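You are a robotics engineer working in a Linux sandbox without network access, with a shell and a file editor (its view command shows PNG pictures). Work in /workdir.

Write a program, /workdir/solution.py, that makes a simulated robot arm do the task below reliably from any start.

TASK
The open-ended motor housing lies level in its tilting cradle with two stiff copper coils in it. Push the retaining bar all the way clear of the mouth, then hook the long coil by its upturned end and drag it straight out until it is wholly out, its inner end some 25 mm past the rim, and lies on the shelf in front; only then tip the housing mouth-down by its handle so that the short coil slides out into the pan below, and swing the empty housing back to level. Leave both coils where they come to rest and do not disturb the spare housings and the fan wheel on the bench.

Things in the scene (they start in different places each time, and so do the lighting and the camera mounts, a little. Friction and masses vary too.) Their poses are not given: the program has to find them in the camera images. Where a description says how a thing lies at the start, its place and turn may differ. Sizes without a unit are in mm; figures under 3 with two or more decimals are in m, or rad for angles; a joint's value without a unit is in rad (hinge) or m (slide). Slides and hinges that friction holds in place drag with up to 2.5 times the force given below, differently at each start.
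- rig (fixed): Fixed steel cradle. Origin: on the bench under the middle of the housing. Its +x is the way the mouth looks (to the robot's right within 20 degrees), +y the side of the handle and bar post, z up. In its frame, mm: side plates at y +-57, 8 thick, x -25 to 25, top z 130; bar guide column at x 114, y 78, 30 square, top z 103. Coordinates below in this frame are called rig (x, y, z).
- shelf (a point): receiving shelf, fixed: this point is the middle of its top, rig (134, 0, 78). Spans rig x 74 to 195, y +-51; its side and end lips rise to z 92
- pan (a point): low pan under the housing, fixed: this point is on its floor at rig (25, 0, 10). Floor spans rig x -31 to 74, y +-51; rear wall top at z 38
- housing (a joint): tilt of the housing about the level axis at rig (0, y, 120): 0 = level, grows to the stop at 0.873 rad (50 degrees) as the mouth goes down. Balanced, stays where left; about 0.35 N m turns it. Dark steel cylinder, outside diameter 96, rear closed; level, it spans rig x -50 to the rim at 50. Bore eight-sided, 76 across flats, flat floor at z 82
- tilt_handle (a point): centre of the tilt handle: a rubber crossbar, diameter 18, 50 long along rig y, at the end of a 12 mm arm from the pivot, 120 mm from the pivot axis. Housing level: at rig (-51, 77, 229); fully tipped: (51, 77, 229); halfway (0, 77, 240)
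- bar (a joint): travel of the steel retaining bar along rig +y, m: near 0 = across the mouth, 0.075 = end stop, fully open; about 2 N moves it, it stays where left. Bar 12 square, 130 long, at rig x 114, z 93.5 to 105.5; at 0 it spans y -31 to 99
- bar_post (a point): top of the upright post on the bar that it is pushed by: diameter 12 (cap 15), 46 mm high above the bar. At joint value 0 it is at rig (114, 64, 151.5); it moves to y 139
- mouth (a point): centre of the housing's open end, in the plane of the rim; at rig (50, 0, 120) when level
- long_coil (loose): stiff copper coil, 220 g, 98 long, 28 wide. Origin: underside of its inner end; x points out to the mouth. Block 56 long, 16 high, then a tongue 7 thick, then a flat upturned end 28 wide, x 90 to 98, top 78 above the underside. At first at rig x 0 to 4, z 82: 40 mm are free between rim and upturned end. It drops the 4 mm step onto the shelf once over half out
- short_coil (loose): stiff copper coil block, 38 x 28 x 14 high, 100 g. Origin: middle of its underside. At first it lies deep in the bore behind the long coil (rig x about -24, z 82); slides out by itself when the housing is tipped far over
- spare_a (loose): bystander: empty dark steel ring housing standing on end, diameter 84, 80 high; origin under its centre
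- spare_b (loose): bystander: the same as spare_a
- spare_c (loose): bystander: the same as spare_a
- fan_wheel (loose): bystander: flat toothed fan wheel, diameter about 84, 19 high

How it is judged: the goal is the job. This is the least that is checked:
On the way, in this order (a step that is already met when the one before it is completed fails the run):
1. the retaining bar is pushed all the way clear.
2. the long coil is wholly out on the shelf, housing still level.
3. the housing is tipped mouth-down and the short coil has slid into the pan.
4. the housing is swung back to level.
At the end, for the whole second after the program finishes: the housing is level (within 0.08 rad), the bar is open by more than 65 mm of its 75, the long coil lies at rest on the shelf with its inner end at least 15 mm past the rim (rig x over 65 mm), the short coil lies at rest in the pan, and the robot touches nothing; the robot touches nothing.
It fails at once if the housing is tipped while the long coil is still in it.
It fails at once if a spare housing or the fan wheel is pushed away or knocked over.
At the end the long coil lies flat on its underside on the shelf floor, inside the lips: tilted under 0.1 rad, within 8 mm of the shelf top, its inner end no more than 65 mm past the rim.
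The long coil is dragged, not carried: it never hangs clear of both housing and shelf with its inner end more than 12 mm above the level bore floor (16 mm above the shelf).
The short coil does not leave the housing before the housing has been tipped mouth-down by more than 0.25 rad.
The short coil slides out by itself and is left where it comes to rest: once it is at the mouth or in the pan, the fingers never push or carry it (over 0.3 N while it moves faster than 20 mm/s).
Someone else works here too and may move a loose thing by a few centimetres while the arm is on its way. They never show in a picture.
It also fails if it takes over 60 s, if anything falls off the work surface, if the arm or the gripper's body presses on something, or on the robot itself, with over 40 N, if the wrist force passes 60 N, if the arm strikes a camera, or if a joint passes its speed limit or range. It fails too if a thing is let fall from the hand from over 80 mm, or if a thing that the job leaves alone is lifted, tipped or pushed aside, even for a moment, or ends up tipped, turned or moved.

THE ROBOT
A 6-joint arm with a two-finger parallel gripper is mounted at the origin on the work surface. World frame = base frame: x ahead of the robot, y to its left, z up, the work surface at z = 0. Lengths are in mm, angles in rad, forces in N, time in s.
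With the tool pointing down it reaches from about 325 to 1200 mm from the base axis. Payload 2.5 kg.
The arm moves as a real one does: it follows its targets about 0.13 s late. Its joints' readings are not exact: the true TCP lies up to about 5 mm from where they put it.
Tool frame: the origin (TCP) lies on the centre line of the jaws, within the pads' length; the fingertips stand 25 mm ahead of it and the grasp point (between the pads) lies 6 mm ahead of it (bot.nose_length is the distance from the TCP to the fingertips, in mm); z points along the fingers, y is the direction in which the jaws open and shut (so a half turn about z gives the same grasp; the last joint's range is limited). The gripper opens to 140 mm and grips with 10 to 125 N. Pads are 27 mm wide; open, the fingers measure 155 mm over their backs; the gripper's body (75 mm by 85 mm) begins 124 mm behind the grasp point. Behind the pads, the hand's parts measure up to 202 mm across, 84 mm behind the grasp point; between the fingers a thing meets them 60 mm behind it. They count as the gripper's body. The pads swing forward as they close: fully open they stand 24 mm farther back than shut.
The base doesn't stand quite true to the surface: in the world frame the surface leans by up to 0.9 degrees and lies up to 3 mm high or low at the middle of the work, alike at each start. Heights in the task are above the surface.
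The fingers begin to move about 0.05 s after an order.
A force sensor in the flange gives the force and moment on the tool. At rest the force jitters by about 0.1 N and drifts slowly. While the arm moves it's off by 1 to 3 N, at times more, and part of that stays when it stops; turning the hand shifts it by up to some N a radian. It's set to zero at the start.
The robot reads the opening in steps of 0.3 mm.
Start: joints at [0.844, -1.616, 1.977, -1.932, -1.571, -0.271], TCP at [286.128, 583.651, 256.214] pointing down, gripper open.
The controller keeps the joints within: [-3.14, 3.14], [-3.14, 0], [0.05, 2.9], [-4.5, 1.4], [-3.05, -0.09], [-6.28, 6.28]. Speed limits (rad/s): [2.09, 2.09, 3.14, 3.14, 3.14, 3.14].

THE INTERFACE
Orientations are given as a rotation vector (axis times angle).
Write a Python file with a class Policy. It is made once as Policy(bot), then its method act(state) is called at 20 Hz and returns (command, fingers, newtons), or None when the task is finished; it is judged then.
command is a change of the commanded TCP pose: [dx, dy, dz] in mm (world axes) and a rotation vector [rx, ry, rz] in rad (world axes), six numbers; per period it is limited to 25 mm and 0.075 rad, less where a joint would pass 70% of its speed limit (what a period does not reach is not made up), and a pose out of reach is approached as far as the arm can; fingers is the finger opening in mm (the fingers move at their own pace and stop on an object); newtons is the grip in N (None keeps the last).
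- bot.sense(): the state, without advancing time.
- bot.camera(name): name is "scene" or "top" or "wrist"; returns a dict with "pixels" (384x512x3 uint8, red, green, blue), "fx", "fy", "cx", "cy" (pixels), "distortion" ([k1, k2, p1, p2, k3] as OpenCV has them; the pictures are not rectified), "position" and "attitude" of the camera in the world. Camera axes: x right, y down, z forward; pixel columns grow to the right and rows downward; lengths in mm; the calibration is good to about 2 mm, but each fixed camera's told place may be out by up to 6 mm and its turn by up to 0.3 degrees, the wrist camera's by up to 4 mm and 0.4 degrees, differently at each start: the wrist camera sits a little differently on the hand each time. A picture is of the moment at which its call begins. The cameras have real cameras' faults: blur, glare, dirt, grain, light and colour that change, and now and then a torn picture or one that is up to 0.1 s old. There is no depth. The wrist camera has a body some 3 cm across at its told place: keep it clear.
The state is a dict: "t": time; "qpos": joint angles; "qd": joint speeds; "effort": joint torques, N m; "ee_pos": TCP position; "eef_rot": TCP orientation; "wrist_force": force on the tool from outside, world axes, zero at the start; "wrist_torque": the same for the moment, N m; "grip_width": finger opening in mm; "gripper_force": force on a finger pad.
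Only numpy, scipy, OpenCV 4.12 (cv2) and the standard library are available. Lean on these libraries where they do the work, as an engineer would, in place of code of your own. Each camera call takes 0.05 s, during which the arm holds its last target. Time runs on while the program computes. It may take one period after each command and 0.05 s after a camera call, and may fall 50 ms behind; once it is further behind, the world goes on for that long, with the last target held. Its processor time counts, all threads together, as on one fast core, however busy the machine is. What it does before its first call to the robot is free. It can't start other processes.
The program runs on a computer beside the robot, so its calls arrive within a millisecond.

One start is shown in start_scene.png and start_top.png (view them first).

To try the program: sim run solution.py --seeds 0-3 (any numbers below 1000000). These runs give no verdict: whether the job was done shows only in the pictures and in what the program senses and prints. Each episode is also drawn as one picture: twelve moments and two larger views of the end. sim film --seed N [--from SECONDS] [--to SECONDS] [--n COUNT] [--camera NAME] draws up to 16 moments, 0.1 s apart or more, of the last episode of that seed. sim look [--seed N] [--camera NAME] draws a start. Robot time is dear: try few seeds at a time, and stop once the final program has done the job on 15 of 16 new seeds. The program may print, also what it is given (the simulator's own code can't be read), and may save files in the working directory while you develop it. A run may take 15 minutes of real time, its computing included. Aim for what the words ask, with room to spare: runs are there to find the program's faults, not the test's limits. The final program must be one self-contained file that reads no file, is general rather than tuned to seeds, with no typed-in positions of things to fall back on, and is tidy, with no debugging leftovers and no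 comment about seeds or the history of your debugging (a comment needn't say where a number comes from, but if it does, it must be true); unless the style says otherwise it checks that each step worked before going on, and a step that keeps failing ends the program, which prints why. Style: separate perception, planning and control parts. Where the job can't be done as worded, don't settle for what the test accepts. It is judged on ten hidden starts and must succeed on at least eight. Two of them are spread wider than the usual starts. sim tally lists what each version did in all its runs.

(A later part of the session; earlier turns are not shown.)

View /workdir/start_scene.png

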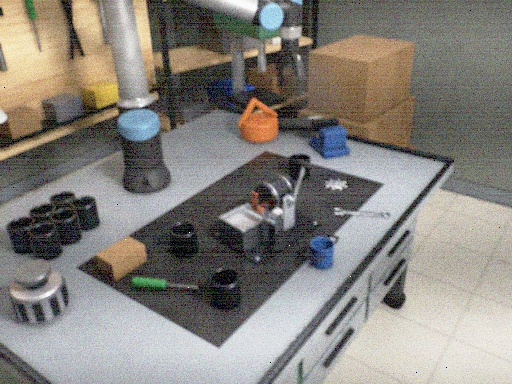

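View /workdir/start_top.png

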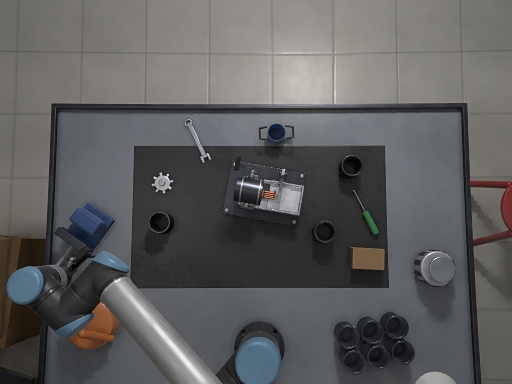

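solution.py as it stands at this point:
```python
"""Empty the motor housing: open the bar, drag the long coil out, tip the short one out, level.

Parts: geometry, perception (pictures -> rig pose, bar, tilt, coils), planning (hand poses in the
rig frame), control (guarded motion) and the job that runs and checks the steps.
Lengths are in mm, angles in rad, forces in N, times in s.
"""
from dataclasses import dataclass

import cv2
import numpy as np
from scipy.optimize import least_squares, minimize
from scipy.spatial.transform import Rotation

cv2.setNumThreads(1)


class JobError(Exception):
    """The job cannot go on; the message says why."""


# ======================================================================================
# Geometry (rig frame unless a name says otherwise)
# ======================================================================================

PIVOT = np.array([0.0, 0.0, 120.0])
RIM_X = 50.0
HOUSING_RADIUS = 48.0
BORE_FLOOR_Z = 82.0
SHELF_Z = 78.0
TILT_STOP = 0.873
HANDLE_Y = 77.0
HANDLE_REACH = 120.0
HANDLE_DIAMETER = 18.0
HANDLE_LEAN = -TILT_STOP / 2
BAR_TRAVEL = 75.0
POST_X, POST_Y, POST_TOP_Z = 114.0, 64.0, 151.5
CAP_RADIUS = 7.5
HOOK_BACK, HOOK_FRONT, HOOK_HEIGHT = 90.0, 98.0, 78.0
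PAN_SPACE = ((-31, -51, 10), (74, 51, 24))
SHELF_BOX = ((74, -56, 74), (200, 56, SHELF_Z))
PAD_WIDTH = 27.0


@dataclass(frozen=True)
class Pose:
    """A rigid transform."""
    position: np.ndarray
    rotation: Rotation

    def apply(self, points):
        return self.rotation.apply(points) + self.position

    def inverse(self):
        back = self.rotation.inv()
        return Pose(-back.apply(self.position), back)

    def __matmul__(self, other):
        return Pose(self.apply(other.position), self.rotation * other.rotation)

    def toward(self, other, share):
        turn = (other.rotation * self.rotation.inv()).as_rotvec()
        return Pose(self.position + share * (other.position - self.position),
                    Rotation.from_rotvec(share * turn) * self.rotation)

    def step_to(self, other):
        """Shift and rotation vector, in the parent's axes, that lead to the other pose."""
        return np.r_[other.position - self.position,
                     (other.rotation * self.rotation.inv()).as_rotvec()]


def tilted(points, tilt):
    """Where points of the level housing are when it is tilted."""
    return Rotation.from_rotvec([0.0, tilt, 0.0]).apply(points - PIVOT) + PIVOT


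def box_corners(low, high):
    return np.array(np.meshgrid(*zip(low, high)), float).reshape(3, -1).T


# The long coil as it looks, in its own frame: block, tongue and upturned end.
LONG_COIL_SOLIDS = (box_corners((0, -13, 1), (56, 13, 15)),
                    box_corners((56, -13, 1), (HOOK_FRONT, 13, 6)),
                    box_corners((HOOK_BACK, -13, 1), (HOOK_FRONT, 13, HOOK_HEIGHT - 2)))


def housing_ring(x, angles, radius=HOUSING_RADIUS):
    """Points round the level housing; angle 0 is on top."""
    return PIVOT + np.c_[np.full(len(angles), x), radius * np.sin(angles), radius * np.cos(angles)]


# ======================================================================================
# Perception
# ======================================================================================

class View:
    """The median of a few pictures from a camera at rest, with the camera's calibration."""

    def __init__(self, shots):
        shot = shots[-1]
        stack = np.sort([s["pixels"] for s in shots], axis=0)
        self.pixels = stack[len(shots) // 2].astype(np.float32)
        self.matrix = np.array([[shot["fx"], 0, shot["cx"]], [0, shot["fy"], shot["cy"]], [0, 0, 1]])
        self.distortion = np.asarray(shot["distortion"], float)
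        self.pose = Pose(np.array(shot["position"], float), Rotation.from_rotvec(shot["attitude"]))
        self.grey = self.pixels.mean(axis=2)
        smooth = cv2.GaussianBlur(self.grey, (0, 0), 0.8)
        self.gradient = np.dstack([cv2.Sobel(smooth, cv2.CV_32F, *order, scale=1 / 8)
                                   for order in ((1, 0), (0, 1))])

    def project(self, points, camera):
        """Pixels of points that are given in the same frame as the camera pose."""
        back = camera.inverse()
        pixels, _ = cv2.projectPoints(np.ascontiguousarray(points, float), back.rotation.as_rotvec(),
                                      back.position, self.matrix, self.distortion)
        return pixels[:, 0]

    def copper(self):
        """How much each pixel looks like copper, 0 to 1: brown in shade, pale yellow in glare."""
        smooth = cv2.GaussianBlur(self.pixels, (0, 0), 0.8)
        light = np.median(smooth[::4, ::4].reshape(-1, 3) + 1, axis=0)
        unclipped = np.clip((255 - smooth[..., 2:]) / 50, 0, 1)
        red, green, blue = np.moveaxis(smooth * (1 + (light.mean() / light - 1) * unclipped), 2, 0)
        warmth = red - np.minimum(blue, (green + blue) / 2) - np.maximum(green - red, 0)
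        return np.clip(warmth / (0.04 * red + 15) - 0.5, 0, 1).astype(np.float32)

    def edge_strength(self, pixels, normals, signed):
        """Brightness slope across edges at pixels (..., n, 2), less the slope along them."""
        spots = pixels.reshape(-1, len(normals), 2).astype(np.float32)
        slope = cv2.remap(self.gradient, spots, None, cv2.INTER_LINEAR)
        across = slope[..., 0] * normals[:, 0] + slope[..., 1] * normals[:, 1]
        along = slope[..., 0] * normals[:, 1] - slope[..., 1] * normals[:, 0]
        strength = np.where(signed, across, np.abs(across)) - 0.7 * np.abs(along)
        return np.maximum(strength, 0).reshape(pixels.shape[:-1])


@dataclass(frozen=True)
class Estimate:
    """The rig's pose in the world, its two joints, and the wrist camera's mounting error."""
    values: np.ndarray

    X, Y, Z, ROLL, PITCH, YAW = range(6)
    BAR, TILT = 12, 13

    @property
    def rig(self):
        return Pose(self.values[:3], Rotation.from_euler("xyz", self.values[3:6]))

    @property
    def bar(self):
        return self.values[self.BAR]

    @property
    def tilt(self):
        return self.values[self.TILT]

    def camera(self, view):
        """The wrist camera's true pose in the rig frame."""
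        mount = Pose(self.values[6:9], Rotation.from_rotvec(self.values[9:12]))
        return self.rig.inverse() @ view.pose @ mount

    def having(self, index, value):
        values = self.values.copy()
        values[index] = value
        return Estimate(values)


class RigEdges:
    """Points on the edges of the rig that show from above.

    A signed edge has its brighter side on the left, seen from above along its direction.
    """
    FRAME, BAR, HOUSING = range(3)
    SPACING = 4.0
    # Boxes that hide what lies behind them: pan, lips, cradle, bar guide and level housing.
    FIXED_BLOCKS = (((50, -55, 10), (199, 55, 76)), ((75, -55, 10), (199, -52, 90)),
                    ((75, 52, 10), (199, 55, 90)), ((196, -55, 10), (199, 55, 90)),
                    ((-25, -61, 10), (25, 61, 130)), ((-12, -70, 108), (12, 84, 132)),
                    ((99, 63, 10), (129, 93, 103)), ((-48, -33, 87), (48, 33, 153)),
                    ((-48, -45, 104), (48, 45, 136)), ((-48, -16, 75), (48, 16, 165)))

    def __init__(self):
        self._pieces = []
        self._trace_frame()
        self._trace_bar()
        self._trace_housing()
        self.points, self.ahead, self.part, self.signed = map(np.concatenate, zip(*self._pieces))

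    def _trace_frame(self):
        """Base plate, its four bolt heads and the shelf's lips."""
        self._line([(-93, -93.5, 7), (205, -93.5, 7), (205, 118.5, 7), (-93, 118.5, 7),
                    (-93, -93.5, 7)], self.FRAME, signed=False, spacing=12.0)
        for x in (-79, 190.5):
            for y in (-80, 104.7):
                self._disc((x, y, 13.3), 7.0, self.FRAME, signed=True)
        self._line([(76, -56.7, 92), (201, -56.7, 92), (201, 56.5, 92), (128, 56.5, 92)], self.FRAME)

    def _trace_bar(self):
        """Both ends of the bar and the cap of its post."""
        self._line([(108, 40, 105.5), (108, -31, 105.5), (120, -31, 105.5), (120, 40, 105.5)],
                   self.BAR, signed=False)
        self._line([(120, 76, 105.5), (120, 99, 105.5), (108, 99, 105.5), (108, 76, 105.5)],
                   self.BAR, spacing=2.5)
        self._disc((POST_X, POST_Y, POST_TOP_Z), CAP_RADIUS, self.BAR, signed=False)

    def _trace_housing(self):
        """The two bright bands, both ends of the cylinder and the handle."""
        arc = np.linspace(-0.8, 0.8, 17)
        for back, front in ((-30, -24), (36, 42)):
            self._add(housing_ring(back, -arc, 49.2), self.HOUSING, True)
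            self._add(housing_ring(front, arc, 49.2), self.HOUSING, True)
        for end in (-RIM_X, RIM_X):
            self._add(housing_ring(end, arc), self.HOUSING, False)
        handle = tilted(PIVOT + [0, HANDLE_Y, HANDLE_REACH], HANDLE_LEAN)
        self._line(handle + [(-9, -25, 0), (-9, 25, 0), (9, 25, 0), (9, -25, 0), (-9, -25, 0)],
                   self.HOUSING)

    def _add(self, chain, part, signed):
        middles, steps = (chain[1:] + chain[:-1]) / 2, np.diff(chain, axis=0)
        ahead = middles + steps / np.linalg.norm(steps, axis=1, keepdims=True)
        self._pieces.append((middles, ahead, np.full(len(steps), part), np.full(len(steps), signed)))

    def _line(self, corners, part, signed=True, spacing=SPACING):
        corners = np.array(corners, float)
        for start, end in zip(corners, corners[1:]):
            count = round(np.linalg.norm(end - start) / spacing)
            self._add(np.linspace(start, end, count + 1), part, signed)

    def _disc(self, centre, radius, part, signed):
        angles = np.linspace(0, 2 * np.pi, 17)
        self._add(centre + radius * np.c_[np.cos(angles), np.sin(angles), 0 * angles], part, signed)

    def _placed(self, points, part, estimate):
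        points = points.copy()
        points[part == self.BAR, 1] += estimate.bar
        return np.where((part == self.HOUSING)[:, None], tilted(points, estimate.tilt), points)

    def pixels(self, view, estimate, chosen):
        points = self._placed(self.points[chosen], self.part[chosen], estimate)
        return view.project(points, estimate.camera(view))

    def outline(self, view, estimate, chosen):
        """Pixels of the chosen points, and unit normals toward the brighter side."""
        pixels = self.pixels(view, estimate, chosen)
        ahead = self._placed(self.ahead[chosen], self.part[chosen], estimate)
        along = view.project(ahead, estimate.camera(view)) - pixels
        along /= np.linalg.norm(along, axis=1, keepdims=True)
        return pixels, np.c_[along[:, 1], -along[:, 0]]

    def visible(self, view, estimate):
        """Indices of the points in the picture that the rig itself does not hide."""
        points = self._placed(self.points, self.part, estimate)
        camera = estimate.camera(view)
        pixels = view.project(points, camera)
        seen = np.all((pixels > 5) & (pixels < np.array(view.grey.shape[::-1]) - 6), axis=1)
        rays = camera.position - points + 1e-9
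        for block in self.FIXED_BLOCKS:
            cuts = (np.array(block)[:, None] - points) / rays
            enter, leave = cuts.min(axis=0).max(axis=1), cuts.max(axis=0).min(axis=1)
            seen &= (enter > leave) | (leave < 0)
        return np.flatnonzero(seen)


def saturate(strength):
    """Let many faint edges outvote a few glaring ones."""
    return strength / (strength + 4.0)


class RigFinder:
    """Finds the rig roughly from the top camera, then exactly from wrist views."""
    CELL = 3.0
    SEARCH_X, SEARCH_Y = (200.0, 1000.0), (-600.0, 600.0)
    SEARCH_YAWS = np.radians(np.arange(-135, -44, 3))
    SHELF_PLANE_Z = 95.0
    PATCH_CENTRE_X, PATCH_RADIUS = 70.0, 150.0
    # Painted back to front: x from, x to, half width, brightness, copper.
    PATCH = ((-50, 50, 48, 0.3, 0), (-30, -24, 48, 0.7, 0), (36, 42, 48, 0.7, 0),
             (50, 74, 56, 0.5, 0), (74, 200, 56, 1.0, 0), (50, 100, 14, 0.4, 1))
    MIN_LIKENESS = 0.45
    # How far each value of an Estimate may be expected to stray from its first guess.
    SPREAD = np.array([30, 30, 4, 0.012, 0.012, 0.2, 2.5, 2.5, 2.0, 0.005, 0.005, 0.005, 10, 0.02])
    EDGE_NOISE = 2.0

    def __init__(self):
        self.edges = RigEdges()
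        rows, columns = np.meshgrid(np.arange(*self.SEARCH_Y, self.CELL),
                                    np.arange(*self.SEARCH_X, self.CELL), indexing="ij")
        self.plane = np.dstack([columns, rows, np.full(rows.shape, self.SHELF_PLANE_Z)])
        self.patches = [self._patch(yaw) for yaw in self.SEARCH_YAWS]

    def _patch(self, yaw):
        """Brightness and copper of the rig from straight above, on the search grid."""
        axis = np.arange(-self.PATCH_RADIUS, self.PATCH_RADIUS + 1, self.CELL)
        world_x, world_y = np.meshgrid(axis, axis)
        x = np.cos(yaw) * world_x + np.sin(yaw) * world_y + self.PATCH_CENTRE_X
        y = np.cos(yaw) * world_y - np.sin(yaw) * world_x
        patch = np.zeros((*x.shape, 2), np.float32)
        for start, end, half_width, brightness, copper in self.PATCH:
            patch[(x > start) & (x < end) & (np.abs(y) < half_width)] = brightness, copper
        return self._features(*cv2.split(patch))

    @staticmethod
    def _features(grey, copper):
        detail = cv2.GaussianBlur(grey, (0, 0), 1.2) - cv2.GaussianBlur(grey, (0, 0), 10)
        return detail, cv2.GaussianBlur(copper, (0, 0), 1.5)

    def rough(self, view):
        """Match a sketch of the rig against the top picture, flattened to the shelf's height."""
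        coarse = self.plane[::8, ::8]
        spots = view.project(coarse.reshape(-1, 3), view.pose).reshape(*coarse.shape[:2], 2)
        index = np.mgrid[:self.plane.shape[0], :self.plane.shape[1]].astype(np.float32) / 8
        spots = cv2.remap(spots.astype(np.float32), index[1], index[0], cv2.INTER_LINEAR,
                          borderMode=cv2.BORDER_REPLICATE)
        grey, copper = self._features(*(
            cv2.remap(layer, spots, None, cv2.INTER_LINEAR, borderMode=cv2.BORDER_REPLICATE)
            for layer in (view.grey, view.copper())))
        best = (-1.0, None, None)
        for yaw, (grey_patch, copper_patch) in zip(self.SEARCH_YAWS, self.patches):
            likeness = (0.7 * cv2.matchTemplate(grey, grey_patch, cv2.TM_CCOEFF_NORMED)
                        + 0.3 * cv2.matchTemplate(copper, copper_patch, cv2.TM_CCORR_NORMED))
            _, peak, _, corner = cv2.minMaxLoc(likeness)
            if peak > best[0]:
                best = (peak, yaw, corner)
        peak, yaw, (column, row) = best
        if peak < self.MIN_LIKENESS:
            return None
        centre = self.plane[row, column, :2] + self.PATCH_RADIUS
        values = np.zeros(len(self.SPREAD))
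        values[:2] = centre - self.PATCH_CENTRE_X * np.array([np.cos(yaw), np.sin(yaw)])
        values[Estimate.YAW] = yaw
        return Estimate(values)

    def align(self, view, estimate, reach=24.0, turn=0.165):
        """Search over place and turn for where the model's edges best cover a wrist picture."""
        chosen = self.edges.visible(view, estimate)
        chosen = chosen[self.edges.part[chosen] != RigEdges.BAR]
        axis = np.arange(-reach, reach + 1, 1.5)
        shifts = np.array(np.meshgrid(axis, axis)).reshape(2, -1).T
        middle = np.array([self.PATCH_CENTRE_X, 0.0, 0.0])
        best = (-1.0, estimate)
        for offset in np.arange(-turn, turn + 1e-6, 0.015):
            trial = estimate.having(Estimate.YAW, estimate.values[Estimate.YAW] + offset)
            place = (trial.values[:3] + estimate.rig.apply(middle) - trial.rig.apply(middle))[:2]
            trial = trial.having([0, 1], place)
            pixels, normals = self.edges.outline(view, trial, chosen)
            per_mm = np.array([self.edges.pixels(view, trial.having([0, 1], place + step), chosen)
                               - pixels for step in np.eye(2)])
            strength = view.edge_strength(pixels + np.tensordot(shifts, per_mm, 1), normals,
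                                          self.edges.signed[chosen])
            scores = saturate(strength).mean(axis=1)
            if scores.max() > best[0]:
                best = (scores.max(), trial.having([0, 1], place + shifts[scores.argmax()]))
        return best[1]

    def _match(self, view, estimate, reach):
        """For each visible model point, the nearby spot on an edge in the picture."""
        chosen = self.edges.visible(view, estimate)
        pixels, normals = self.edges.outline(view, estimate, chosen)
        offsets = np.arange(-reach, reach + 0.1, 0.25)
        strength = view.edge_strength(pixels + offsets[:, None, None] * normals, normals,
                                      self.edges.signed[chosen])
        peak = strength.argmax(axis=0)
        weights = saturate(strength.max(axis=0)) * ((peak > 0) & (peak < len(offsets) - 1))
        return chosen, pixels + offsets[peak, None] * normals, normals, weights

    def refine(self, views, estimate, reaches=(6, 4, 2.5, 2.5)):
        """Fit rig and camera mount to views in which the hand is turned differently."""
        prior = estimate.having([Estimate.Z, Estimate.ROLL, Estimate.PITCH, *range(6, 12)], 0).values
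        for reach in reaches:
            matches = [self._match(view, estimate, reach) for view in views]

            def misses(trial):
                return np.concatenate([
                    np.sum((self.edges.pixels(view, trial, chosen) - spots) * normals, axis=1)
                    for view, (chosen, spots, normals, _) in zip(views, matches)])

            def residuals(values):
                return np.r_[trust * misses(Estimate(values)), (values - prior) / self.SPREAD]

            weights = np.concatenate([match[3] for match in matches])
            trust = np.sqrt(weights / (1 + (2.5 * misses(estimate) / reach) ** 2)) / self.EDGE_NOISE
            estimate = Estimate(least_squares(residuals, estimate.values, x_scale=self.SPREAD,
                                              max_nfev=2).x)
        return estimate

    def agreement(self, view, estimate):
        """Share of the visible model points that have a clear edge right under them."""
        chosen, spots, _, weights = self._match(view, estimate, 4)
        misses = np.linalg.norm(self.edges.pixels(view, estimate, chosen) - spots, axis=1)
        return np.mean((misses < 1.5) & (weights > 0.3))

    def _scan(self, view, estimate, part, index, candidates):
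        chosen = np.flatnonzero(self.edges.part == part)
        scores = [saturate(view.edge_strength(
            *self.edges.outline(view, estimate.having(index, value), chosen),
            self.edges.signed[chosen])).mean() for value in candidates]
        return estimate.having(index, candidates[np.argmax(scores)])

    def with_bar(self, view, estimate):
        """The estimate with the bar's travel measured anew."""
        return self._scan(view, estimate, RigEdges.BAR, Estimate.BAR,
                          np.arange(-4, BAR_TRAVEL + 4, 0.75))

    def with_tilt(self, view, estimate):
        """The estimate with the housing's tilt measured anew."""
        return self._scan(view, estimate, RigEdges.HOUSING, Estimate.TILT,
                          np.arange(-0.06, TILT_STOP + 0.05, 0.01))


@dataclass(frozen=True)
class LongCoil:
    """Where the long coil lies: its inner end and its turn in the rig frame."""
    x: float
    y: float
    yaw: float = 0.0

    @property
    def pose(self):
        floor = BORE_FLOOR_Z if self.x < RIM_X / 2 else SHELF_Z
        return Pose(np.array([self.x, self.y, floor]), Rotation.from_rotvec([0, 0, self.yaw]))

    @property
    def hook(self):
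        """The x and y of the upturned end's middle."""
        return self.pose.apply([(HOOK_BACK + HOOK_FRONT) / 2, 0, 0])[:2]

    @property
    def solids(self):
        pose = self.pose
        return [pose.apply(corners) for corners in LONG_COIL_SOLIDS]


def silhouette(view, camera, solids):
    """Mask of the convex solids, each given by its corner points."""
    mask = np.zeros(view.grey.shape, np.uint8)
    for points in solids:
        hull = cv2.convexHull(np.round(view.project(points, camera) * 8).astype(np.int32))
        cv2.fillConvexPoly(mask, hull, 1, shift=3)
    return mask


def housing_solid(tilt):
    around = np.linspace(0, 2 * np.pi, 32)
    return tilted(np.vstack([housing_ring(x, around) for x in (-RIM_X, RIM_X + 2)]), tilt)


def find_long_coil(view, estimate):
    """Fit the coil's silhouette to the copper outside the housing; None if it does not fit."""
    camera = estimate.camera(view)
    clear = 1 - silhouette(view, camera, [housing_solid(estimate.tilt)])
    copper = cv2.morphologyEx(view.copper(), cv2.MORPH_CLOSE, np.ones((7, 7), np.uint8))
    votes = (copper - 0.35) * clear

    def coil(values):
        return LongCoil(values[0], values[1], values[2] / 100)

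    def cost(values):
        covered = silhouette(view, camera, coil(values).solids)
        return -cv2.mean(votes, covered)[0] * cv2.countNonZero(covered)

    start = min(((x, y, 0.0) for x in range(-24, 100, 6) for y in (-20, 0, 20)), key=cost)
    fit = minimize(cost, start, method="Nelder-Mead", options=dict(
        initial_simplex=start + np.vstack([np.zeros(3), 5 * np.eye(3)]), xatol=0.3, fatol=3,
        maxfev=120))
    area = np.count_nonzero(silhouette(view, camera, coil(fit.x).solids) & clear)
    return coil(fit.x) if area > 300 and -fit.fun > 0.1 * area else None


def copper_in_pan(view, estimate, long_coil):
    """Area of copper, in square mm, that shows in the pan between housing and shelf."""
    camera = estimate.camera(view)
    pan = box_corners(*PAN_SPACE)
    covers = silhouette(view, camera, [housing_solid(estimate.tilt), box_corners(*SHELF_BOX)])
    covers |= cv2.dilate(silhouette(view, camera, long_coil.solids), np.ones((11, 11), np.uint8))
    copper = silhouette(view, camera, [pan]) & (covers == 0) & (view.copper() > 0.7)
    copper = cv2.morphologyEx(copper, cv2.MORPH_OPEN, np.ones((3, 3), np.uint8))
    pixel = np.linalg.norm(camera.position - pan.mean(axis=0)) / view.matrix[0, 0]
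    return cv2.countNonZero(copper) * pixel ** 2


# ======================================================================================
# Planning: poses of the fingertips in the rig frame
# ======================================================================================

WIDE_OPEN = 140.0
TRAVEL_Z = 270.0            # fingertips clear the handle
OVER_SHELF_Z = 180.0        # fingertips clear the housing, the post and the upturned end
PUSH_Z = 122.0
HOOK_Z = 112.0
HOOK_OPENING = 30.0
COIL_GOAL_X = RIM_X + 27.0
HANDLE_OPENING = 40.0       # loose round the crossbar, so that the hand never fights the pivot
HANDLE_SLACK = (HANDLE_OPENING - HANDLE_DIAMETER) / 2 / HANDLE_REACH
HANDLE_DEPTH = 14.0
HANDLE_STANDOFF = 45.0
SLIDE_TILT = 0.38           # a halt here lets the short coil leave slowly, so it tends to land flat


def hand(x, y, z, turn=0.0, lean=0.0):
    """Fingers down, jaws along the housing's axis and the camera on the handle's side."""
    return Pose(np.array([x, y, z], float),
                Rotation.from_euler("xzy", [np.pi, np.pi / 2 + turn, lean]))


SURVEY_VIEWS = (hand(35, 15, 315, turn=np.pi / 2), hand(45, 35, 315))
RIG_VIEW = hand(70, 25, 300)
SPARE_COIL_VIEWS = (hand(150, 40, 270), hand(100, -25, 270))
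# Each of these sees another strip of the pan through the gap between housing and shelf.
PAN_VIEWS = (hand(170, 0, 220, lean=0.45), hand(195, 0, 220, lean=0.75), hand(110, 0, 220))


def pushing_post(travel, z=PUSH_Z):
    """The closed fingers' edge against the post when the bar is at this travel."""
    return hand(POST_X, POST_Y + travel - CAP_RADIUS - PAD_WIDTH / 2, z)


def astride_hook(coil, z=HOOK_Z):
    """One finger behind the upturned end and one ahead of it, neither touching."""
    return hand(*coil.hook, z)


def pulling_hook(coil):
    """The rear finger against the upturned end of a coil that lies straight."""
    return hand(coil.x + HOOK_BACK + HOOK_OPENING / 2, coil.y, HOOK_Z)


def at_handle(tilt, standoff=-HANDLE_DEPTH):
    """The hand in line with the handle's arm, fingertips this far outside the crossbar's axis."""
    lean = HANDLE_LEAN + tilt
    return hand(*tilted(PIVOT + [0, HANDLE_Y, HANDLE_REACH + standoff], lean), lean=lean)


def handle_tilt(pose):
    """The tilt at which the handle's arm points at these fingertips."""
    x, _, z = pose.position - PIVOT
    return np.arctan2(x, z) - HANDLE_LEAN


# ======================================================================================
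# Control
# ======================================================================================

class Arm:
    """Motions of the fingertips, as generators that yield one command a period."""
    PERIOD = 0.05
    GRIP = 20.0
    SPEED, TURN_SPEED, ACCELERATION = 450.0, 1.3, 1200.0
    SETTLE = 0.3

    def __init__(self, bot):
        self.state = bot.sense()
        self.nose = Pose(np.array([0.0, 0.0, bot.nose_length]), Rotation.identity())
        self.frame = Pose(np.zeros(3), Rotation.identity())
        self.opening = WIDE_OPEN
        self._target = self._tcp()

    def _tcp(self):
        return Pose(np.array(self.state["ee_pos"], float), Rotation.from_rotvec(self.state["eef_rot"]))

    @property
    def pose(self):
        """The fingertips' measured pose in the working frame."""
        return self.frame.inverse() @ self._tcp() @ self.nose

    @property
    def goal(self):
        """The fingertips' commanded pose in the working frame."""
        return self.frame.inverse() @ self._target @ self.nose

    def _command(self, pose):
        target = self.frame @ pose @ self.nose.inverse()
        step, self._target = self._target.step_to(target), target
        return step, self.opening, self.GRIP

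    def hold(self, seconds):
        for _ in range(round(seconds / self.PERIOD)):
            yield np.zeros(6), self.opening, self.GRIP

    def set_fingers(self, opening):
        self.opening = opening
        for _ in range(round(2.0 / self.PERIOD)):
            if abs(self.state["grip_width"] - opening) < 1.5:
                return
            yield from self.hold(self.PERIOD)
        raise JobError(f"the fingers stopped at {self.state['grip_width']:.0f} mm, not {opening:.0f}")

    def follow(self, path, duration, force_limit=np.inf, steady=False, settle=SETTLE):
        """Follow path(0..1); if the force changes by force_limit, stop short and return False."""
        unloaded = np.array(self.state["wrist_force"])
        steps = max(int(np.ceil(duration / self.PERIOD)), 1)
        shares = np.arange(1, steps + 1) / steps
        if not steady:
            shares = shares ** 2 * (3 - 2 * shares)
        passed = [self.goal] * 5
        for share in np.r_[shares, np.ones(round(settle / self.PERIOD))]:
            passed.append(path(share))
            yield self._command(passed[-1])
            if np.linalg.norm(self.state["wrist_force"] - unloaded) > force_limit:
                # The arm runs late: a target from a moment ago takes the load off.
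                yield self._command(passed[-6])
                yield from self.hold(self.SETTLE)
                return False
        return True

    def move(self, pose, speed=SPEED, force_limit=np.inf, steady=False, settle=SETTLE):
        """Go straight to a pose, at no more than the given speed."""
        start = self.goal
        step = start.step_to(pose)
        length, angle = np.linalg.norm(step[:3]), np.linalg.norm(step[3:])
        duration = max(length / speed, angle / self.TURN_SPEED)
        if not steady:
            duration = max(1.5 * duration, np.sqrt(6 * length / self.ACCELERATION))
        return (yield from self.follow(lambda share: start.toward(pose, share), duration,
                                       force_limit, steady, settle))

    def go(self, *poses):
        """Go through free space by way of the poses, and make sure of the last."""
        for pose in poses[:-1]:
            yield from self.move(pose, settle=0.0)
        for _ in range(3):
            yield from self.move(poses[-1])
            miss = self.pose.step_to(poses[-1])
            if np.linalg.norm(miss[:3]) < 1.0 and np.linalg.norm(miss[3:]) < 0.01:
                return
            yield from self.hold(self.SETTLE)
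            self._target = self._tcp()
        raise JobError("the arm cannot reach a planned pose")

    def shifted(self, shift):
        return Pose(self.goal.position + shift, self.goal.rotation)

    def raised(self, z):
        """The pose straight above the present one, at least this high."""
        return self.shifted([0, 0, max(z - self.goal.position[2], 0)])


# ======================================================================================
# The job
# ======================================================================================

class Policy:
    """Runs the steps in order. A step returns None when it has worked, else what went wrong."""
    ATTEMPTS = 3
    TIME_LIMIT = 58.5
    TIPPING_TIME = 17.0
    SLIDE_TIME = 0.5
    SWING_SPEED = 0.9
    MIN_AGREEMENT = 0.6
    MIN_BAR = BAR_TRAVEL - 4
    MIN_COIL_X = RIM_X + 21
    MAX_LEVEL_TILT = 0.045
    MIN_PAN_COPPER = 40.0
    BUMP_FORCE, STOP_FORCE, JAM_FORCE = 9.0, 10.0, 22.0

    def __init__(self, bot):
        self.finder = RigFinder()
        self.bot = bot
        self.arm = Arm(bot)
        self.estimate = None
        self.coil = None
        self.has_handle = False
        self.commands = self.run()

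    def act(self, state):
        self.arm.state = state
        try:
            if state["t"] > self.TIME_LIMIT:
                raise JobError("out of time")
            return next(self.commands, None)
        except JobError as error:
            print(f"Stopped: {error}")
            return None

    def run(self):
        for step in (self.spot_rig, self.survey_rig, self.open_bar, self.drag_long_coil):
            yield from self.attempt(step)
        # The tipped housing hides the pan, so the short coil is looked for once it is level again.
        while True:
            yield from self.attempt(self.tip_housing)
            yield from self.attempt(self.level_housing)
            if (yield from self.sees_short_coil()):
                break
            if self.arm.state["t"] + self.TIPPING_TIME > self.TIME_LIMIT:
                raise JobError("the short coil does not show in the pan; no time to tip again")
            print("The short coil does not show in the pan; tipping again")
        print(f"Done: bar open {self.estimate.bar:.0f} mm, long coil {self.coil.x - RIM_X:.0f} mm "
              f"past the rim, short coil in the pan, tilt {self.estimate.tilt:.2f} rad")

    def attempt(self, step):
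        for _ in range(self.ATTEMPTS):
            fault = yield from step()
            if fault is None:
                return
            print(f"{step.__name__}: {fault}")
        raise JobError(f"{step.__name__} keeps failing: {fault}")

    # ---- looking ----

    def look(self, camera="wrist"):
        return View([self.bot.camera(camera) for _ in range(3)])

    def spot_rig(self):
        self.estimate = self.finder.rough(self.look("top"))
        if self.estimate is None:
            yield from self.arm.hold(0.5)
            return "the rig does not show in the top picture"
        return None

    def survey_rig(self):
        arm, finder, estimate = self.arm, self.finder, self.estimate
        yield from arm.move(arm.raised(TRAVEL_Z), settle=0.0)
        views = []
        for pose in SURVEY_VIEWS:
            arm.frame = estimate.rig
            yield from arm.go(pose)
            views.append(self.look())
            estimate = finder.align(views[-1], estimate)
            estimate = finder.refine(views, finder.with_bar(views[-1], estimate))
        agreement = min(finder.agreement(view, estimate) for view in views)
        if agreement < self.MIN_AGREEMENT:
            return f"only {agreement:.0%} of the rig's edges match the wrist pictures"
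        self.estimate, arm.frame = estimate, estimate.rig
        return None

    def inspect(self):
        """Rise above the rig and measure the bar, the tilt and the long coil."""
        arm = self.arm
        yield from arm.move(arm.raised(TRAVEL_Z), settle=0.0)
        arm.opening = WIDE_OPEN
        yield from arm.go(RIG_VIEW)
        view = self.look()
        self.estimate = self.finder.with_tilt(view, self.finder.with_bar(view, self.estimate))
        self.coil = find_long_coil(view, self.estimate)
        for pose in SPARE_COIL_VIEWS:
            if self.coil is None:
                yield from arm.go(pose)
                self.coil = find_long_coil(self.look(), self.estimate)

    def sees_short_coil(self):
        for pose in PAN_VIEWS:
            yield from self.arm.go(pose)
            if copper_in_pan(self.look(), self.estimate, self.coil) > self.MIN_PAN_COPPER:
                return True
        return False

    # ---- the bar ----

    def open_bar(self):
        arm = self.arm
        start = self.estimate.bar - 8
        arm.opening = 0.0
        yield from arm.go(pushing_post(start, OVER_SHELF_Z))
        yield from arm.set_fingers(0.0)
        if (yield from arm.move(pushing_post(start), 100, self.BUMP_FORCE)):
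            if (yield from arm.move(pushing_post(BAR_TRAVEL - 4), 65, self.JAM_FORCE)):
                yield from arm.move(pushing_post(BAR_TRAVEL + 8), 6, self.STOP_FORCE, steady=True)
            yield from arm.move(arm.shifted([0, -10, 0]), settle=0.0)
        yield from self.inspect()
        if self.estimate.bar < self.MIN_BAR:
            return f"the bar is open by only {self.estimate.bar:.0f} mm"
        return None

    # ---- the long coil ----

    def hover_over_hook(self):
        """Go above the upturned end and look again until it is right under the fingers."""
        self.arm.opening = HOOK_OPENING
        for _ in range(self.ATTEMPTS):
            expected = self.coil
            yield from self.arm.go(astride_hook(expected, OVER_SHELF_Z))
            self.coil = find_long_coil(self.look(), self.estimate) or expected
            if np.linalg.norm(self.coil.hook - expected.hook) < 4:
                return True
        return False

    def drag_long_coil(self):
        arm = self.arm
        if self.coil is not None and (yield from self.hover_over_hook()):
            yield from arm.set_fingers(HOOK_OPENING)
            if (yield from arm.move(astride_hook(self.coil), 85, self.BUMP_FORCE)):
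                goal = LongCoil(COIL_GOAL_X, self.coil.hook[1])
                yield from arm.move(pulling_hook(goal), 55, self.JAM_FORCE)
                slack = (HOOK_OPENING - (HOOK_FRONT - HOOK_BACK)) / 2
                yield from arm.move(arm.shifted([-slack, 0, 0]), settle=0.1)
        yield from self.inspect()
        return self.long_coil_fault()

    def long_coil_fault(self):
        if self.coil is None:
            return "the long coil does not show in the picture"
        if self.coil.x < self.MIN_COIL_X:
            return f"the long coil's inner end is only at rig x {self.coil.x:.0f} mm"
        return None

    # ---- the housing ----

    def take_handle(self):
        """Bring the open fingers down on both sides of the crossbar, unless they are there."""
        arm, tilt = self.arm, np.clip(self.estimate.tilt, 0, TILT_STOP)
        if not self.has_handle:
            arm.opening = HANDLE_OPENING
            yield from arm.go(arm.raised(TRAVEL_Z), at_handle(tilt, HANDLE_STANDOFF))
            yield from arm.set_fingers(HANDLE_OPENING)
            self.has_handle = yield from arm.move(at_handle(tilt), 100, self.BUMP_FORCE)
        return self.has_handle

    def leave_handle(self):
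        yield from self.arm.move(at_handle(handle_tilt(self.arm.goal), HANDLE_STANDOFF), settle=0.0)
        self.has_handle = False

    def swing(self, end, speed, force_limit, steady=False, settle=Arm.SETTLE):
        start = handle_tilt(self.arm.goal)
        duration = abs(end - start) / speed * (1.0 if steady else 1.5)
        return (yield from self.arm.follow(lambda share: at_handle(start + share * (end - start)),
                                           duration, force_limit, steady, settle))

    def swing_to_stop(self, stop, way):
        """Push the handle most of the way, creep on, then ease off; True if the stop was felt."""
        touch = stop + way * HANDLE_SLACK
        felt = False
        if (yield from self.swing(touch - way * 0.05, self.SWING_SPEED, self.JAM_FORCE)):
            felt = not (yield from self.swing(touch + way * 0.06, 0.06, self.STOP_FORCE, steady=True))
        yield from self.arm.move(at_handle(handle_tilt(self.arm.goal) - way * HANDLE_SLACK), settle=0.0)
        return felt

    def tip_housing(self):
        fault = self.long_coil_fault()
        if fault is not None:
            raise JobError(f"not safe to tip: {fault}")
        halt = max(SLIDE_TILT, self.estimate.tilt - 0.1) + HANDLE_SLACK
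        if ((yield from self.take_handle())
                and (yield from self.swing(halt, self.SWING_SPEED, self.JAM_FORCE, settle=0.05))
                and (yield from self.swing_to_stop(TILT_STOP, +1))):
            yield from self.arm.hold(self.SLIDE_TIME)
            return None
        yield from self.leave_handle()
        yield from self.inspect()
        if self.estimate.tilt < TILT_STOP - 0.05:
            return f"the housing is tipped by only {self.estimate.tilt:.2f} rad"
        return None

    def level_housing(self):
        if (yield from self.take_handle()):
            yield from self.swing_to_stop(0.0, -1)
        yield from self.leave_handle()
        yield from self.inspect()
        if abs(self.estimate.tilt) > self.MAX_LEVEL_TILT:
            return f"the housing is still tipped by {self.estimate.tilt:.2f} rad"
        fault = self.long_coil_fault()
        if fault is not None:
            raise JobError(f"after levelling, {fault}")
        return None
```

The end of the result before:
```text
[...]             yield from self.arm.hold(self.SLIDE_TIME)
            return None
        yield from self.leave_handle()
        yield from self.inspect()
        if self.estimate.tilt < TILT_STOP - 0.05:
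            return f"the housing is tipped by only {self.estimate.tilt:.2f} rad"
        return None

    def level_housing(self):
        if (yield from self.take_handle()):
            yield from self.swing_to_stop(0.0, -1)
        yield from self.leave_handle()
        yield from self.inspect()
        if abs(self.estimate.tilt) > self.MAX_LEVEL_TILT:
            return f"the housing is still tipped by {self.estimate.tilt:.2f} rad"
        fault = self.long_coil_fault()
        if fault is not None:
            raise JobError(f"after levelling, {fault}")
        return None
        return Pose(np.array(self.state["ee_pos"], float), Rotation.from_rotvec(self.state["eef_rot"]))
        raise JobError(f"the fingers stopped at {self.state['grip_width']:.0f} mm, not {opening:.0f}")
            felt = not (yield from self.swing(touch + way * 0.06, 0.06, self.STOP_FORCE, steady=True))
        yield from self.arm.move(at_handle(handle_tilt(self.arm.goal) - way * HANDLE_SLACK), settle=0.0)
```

```bash
cd /workdir; python3 - <<'E'
s=open('solution.py').read()
def rep(a,b):
    global s
    assert a in s,a
    s=s.replace(a,b)
rep("(hand(170, 0, 220, lean=0.45), hand(195, 0, 220, lean=0.75), hand(110, 0, 220))","(hand(180, 0, 220, lean=0.56), hand(110, 0, 220), hand(195, 0, 220, lean=0.78))")
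rep("9.0, 10.0, 22.0","9.0, 10.0, 28.0")
rep("    SWING_SPEED = 0.9\n","    ENTRY_SPEED, PUSH_SPEED, DRAG_SPEED, CREEP_SPEED = 90.0, 65.0, 55.0, 6.0\n    SWING_RATE, CREEP_RATE = 0.9, 0.06\n")
s=s.replace("SWING_SPEED","SWING_RATE")
rep("pushing_post(start), 100,","pushing_post(start), self.ENTRY_SPEED,")
rep("4), 65,","4), self.PUSH_SPEED,")
rep("8), 6, self.STOP_FORCE, steady=True)","8), self.CREEP_SPEED,\n                                    self.STOP_FORCE, steady=True)")
rep("coil), 85,","coil), self.ENTRY_SPEED,")
rep("goal), 55,","goal), self.DRAG_SPEED,")
rep("at_handle(tilt), 100,","at_handle(tilt), self.ENTRY_SPEED,")
rep("def swing(self, end, speed,","def swing(self, end, rate,");rep("abs(end - start) / speed *","abs(end - start) / rate *")
rep("0.06, 0.06, self.STOP_FORCE, steady=True))","0.06, self.CREEP_RATE, self.STOP_FORCE,\n                                              steady=True))")
rep("        yield from self.arm.move(at_handle(handle_tilt(self.arm.goal) - way * HANDLE_SLACK), settle=0.0)","        eased = handle_tilt(self.arm.goal) - way * HANDLE_SLACK\n        yield from self.arm.move(at_handle(eased), settle=0.0)")
rep("max(SLIDE_TILT, self.estimate.tilt - 0.1) + HANDLE_SLACK","max(SLIDE_TILT + HANDLE_SLACK, self.estimate.tilt)")
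rep('''np.array(self.state["ee_pos"], float), Rotation''','''np.array(self.state["ee_pos"]), Rotation''')
rep('''f"the fingers stopped at {self.state['grip_width']:.0f} mm, not {opening:.0f}"''','''f"the fingers do not reach an opening of {opening:.0f} mm"''')
rep('''mounting error."""
    values''','''mounting error.

    values: rig x, y, z, roll, pitch, yaw; mount shift (3) and turn (3); bar travel; tilt.
    """
    values''')
rep('''"""Go above the upturned end and look again until it is right under the fingers."""''','''"""Go above the upturned end and look again, in case the coil has been moved."""''')
rep("then exactly from wrist","then closely from wrist")
rep("The wrist camera's true pose","The wrist camera's corrected pose")
open('solution.py','w').write(s)
E
sim run solution.py --seeds 2000-2007
```

```text
seed 2000: ran (58.28 s, 0.78 s of it while the program computed)
  peaks (forces smoothed over 0.04 s; joint_speed as a share of its limit): {'wrist_N': 22.57, 'joint_speed': 0.68}
  printed:
    The short coil does not show in the pan; tipping again
    Stopped: the short coil does not show in the pan; no time to tip again
seed 2001: ran (42.63 s, 1.07 s of it while the program computed)
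  peaks (forces smoothed over 0.04 s; joint_speed as a share of its limit): {'wrist_N': 20.81, 'joint_speed': 0.44}
  printed:
    survey_rig: only 57% of the rig's edges match the wrist pictures
    Done: bar open 75 mm, long coil 25 mm past the rim, short coil in the pan, tilt 0.00 rad
seed 2002: ran (36.86 s, 0.61 s of it while the program computed)
  peaks (forces smoothed over 0.04 s; joint_speed as a share of its limit): {'wrist_N': 19.47, 'joint_speed': 0.54}
  printed:
    Done: bar open 75 mm, long coil 26 mm past the rim, short coil in the pan, tilt 0.00 rad
seed 2003: ran (36.97 s, 0.82 s of it while the program computed)
  peaks (forces smoothed over 0.04 s; joint_speed as a share of its limit): {'wrist_N': 20.74, 'joint_speed': 0.46}
  printed:
    Done: bar open 76 mm, long coil 26 mm past the rim, short coil in the pan, tilt 0.00 rad
seed 2004: ran (37.27 s, 0.67 s of it while the program computed)
  peaks (forces smoothed over 0.04 s; joint_speed as a share of its limit): {'wrist_N': 18.3, 'joint_speed': 0.4}
  printed:
    Done: bar open 75 mm, long coil 26 mm past the rim, short coil in the pan, tilt 0.00 rad
seed 2005: ran (36.87 s, 0.67 s of it while the program computed)
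  peaks (forces smoothed over 0.04 s; joint_speed as a share of its limit): {'wrist_N': 17.51, 'joint_speed': 0.48}
  printed:
    Done: bar open 76 mm, long coil 26 mm past the rim, short coil in the pan, tilt -0.02 rad
seed 2006: ran (18.06 s, 1.61 s of it while the program computed)
  peaks (forces smoothed over 0.04 s; joint_speed as a share of its limit): {'wrist_N': 1.15, 'joint_speed': 0.46}
  printed:
    survey_rig: only 48% of the rig's edges match the wrist pictures
    survey_rig: only 50% of the rig's edges match the wrist pictures
    survey_rig: only 48% of the rig's edges match the wrist pictures
    Stopped: survey_rig keeps failing: only 48% of the rig's edges match the wrist pictures
seed 2007: ran (37.22 s, 0.67 s of it while the program computed)
  peaks (forces smoothed over 0.04 s; joint_speed as a share of its limit): {'wrist_N': 19.73, 'joint_speed': 0.4}
  printed:
    Done: bar open 75 mm, long coil 26 mm past the rim, short coil in the pan, tilt -0.01 rad
seed 2000 drawn, picture: /workdir/pics/film_39_2000.png
seed 2001 drawn, picture: /workdir/pics/film_39_2001.png
seed 2002 drawn, picture: /workdir/pics/film_39_2002.png
seed 2003 drawn, picture: /workdir/pics/film_39_2003.png
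seed 2004 drawn, picture: /workdir/pics/film_39_2004.png
seed 2005 drawn, picture: /workdir/pics/film_39_2005.png
seed 2006 drawn, picture: /workdir/pics/film_39_2006.png
seed 2007 drawn, picture: /workdir/pics/film_39_2007.png
8 run
```

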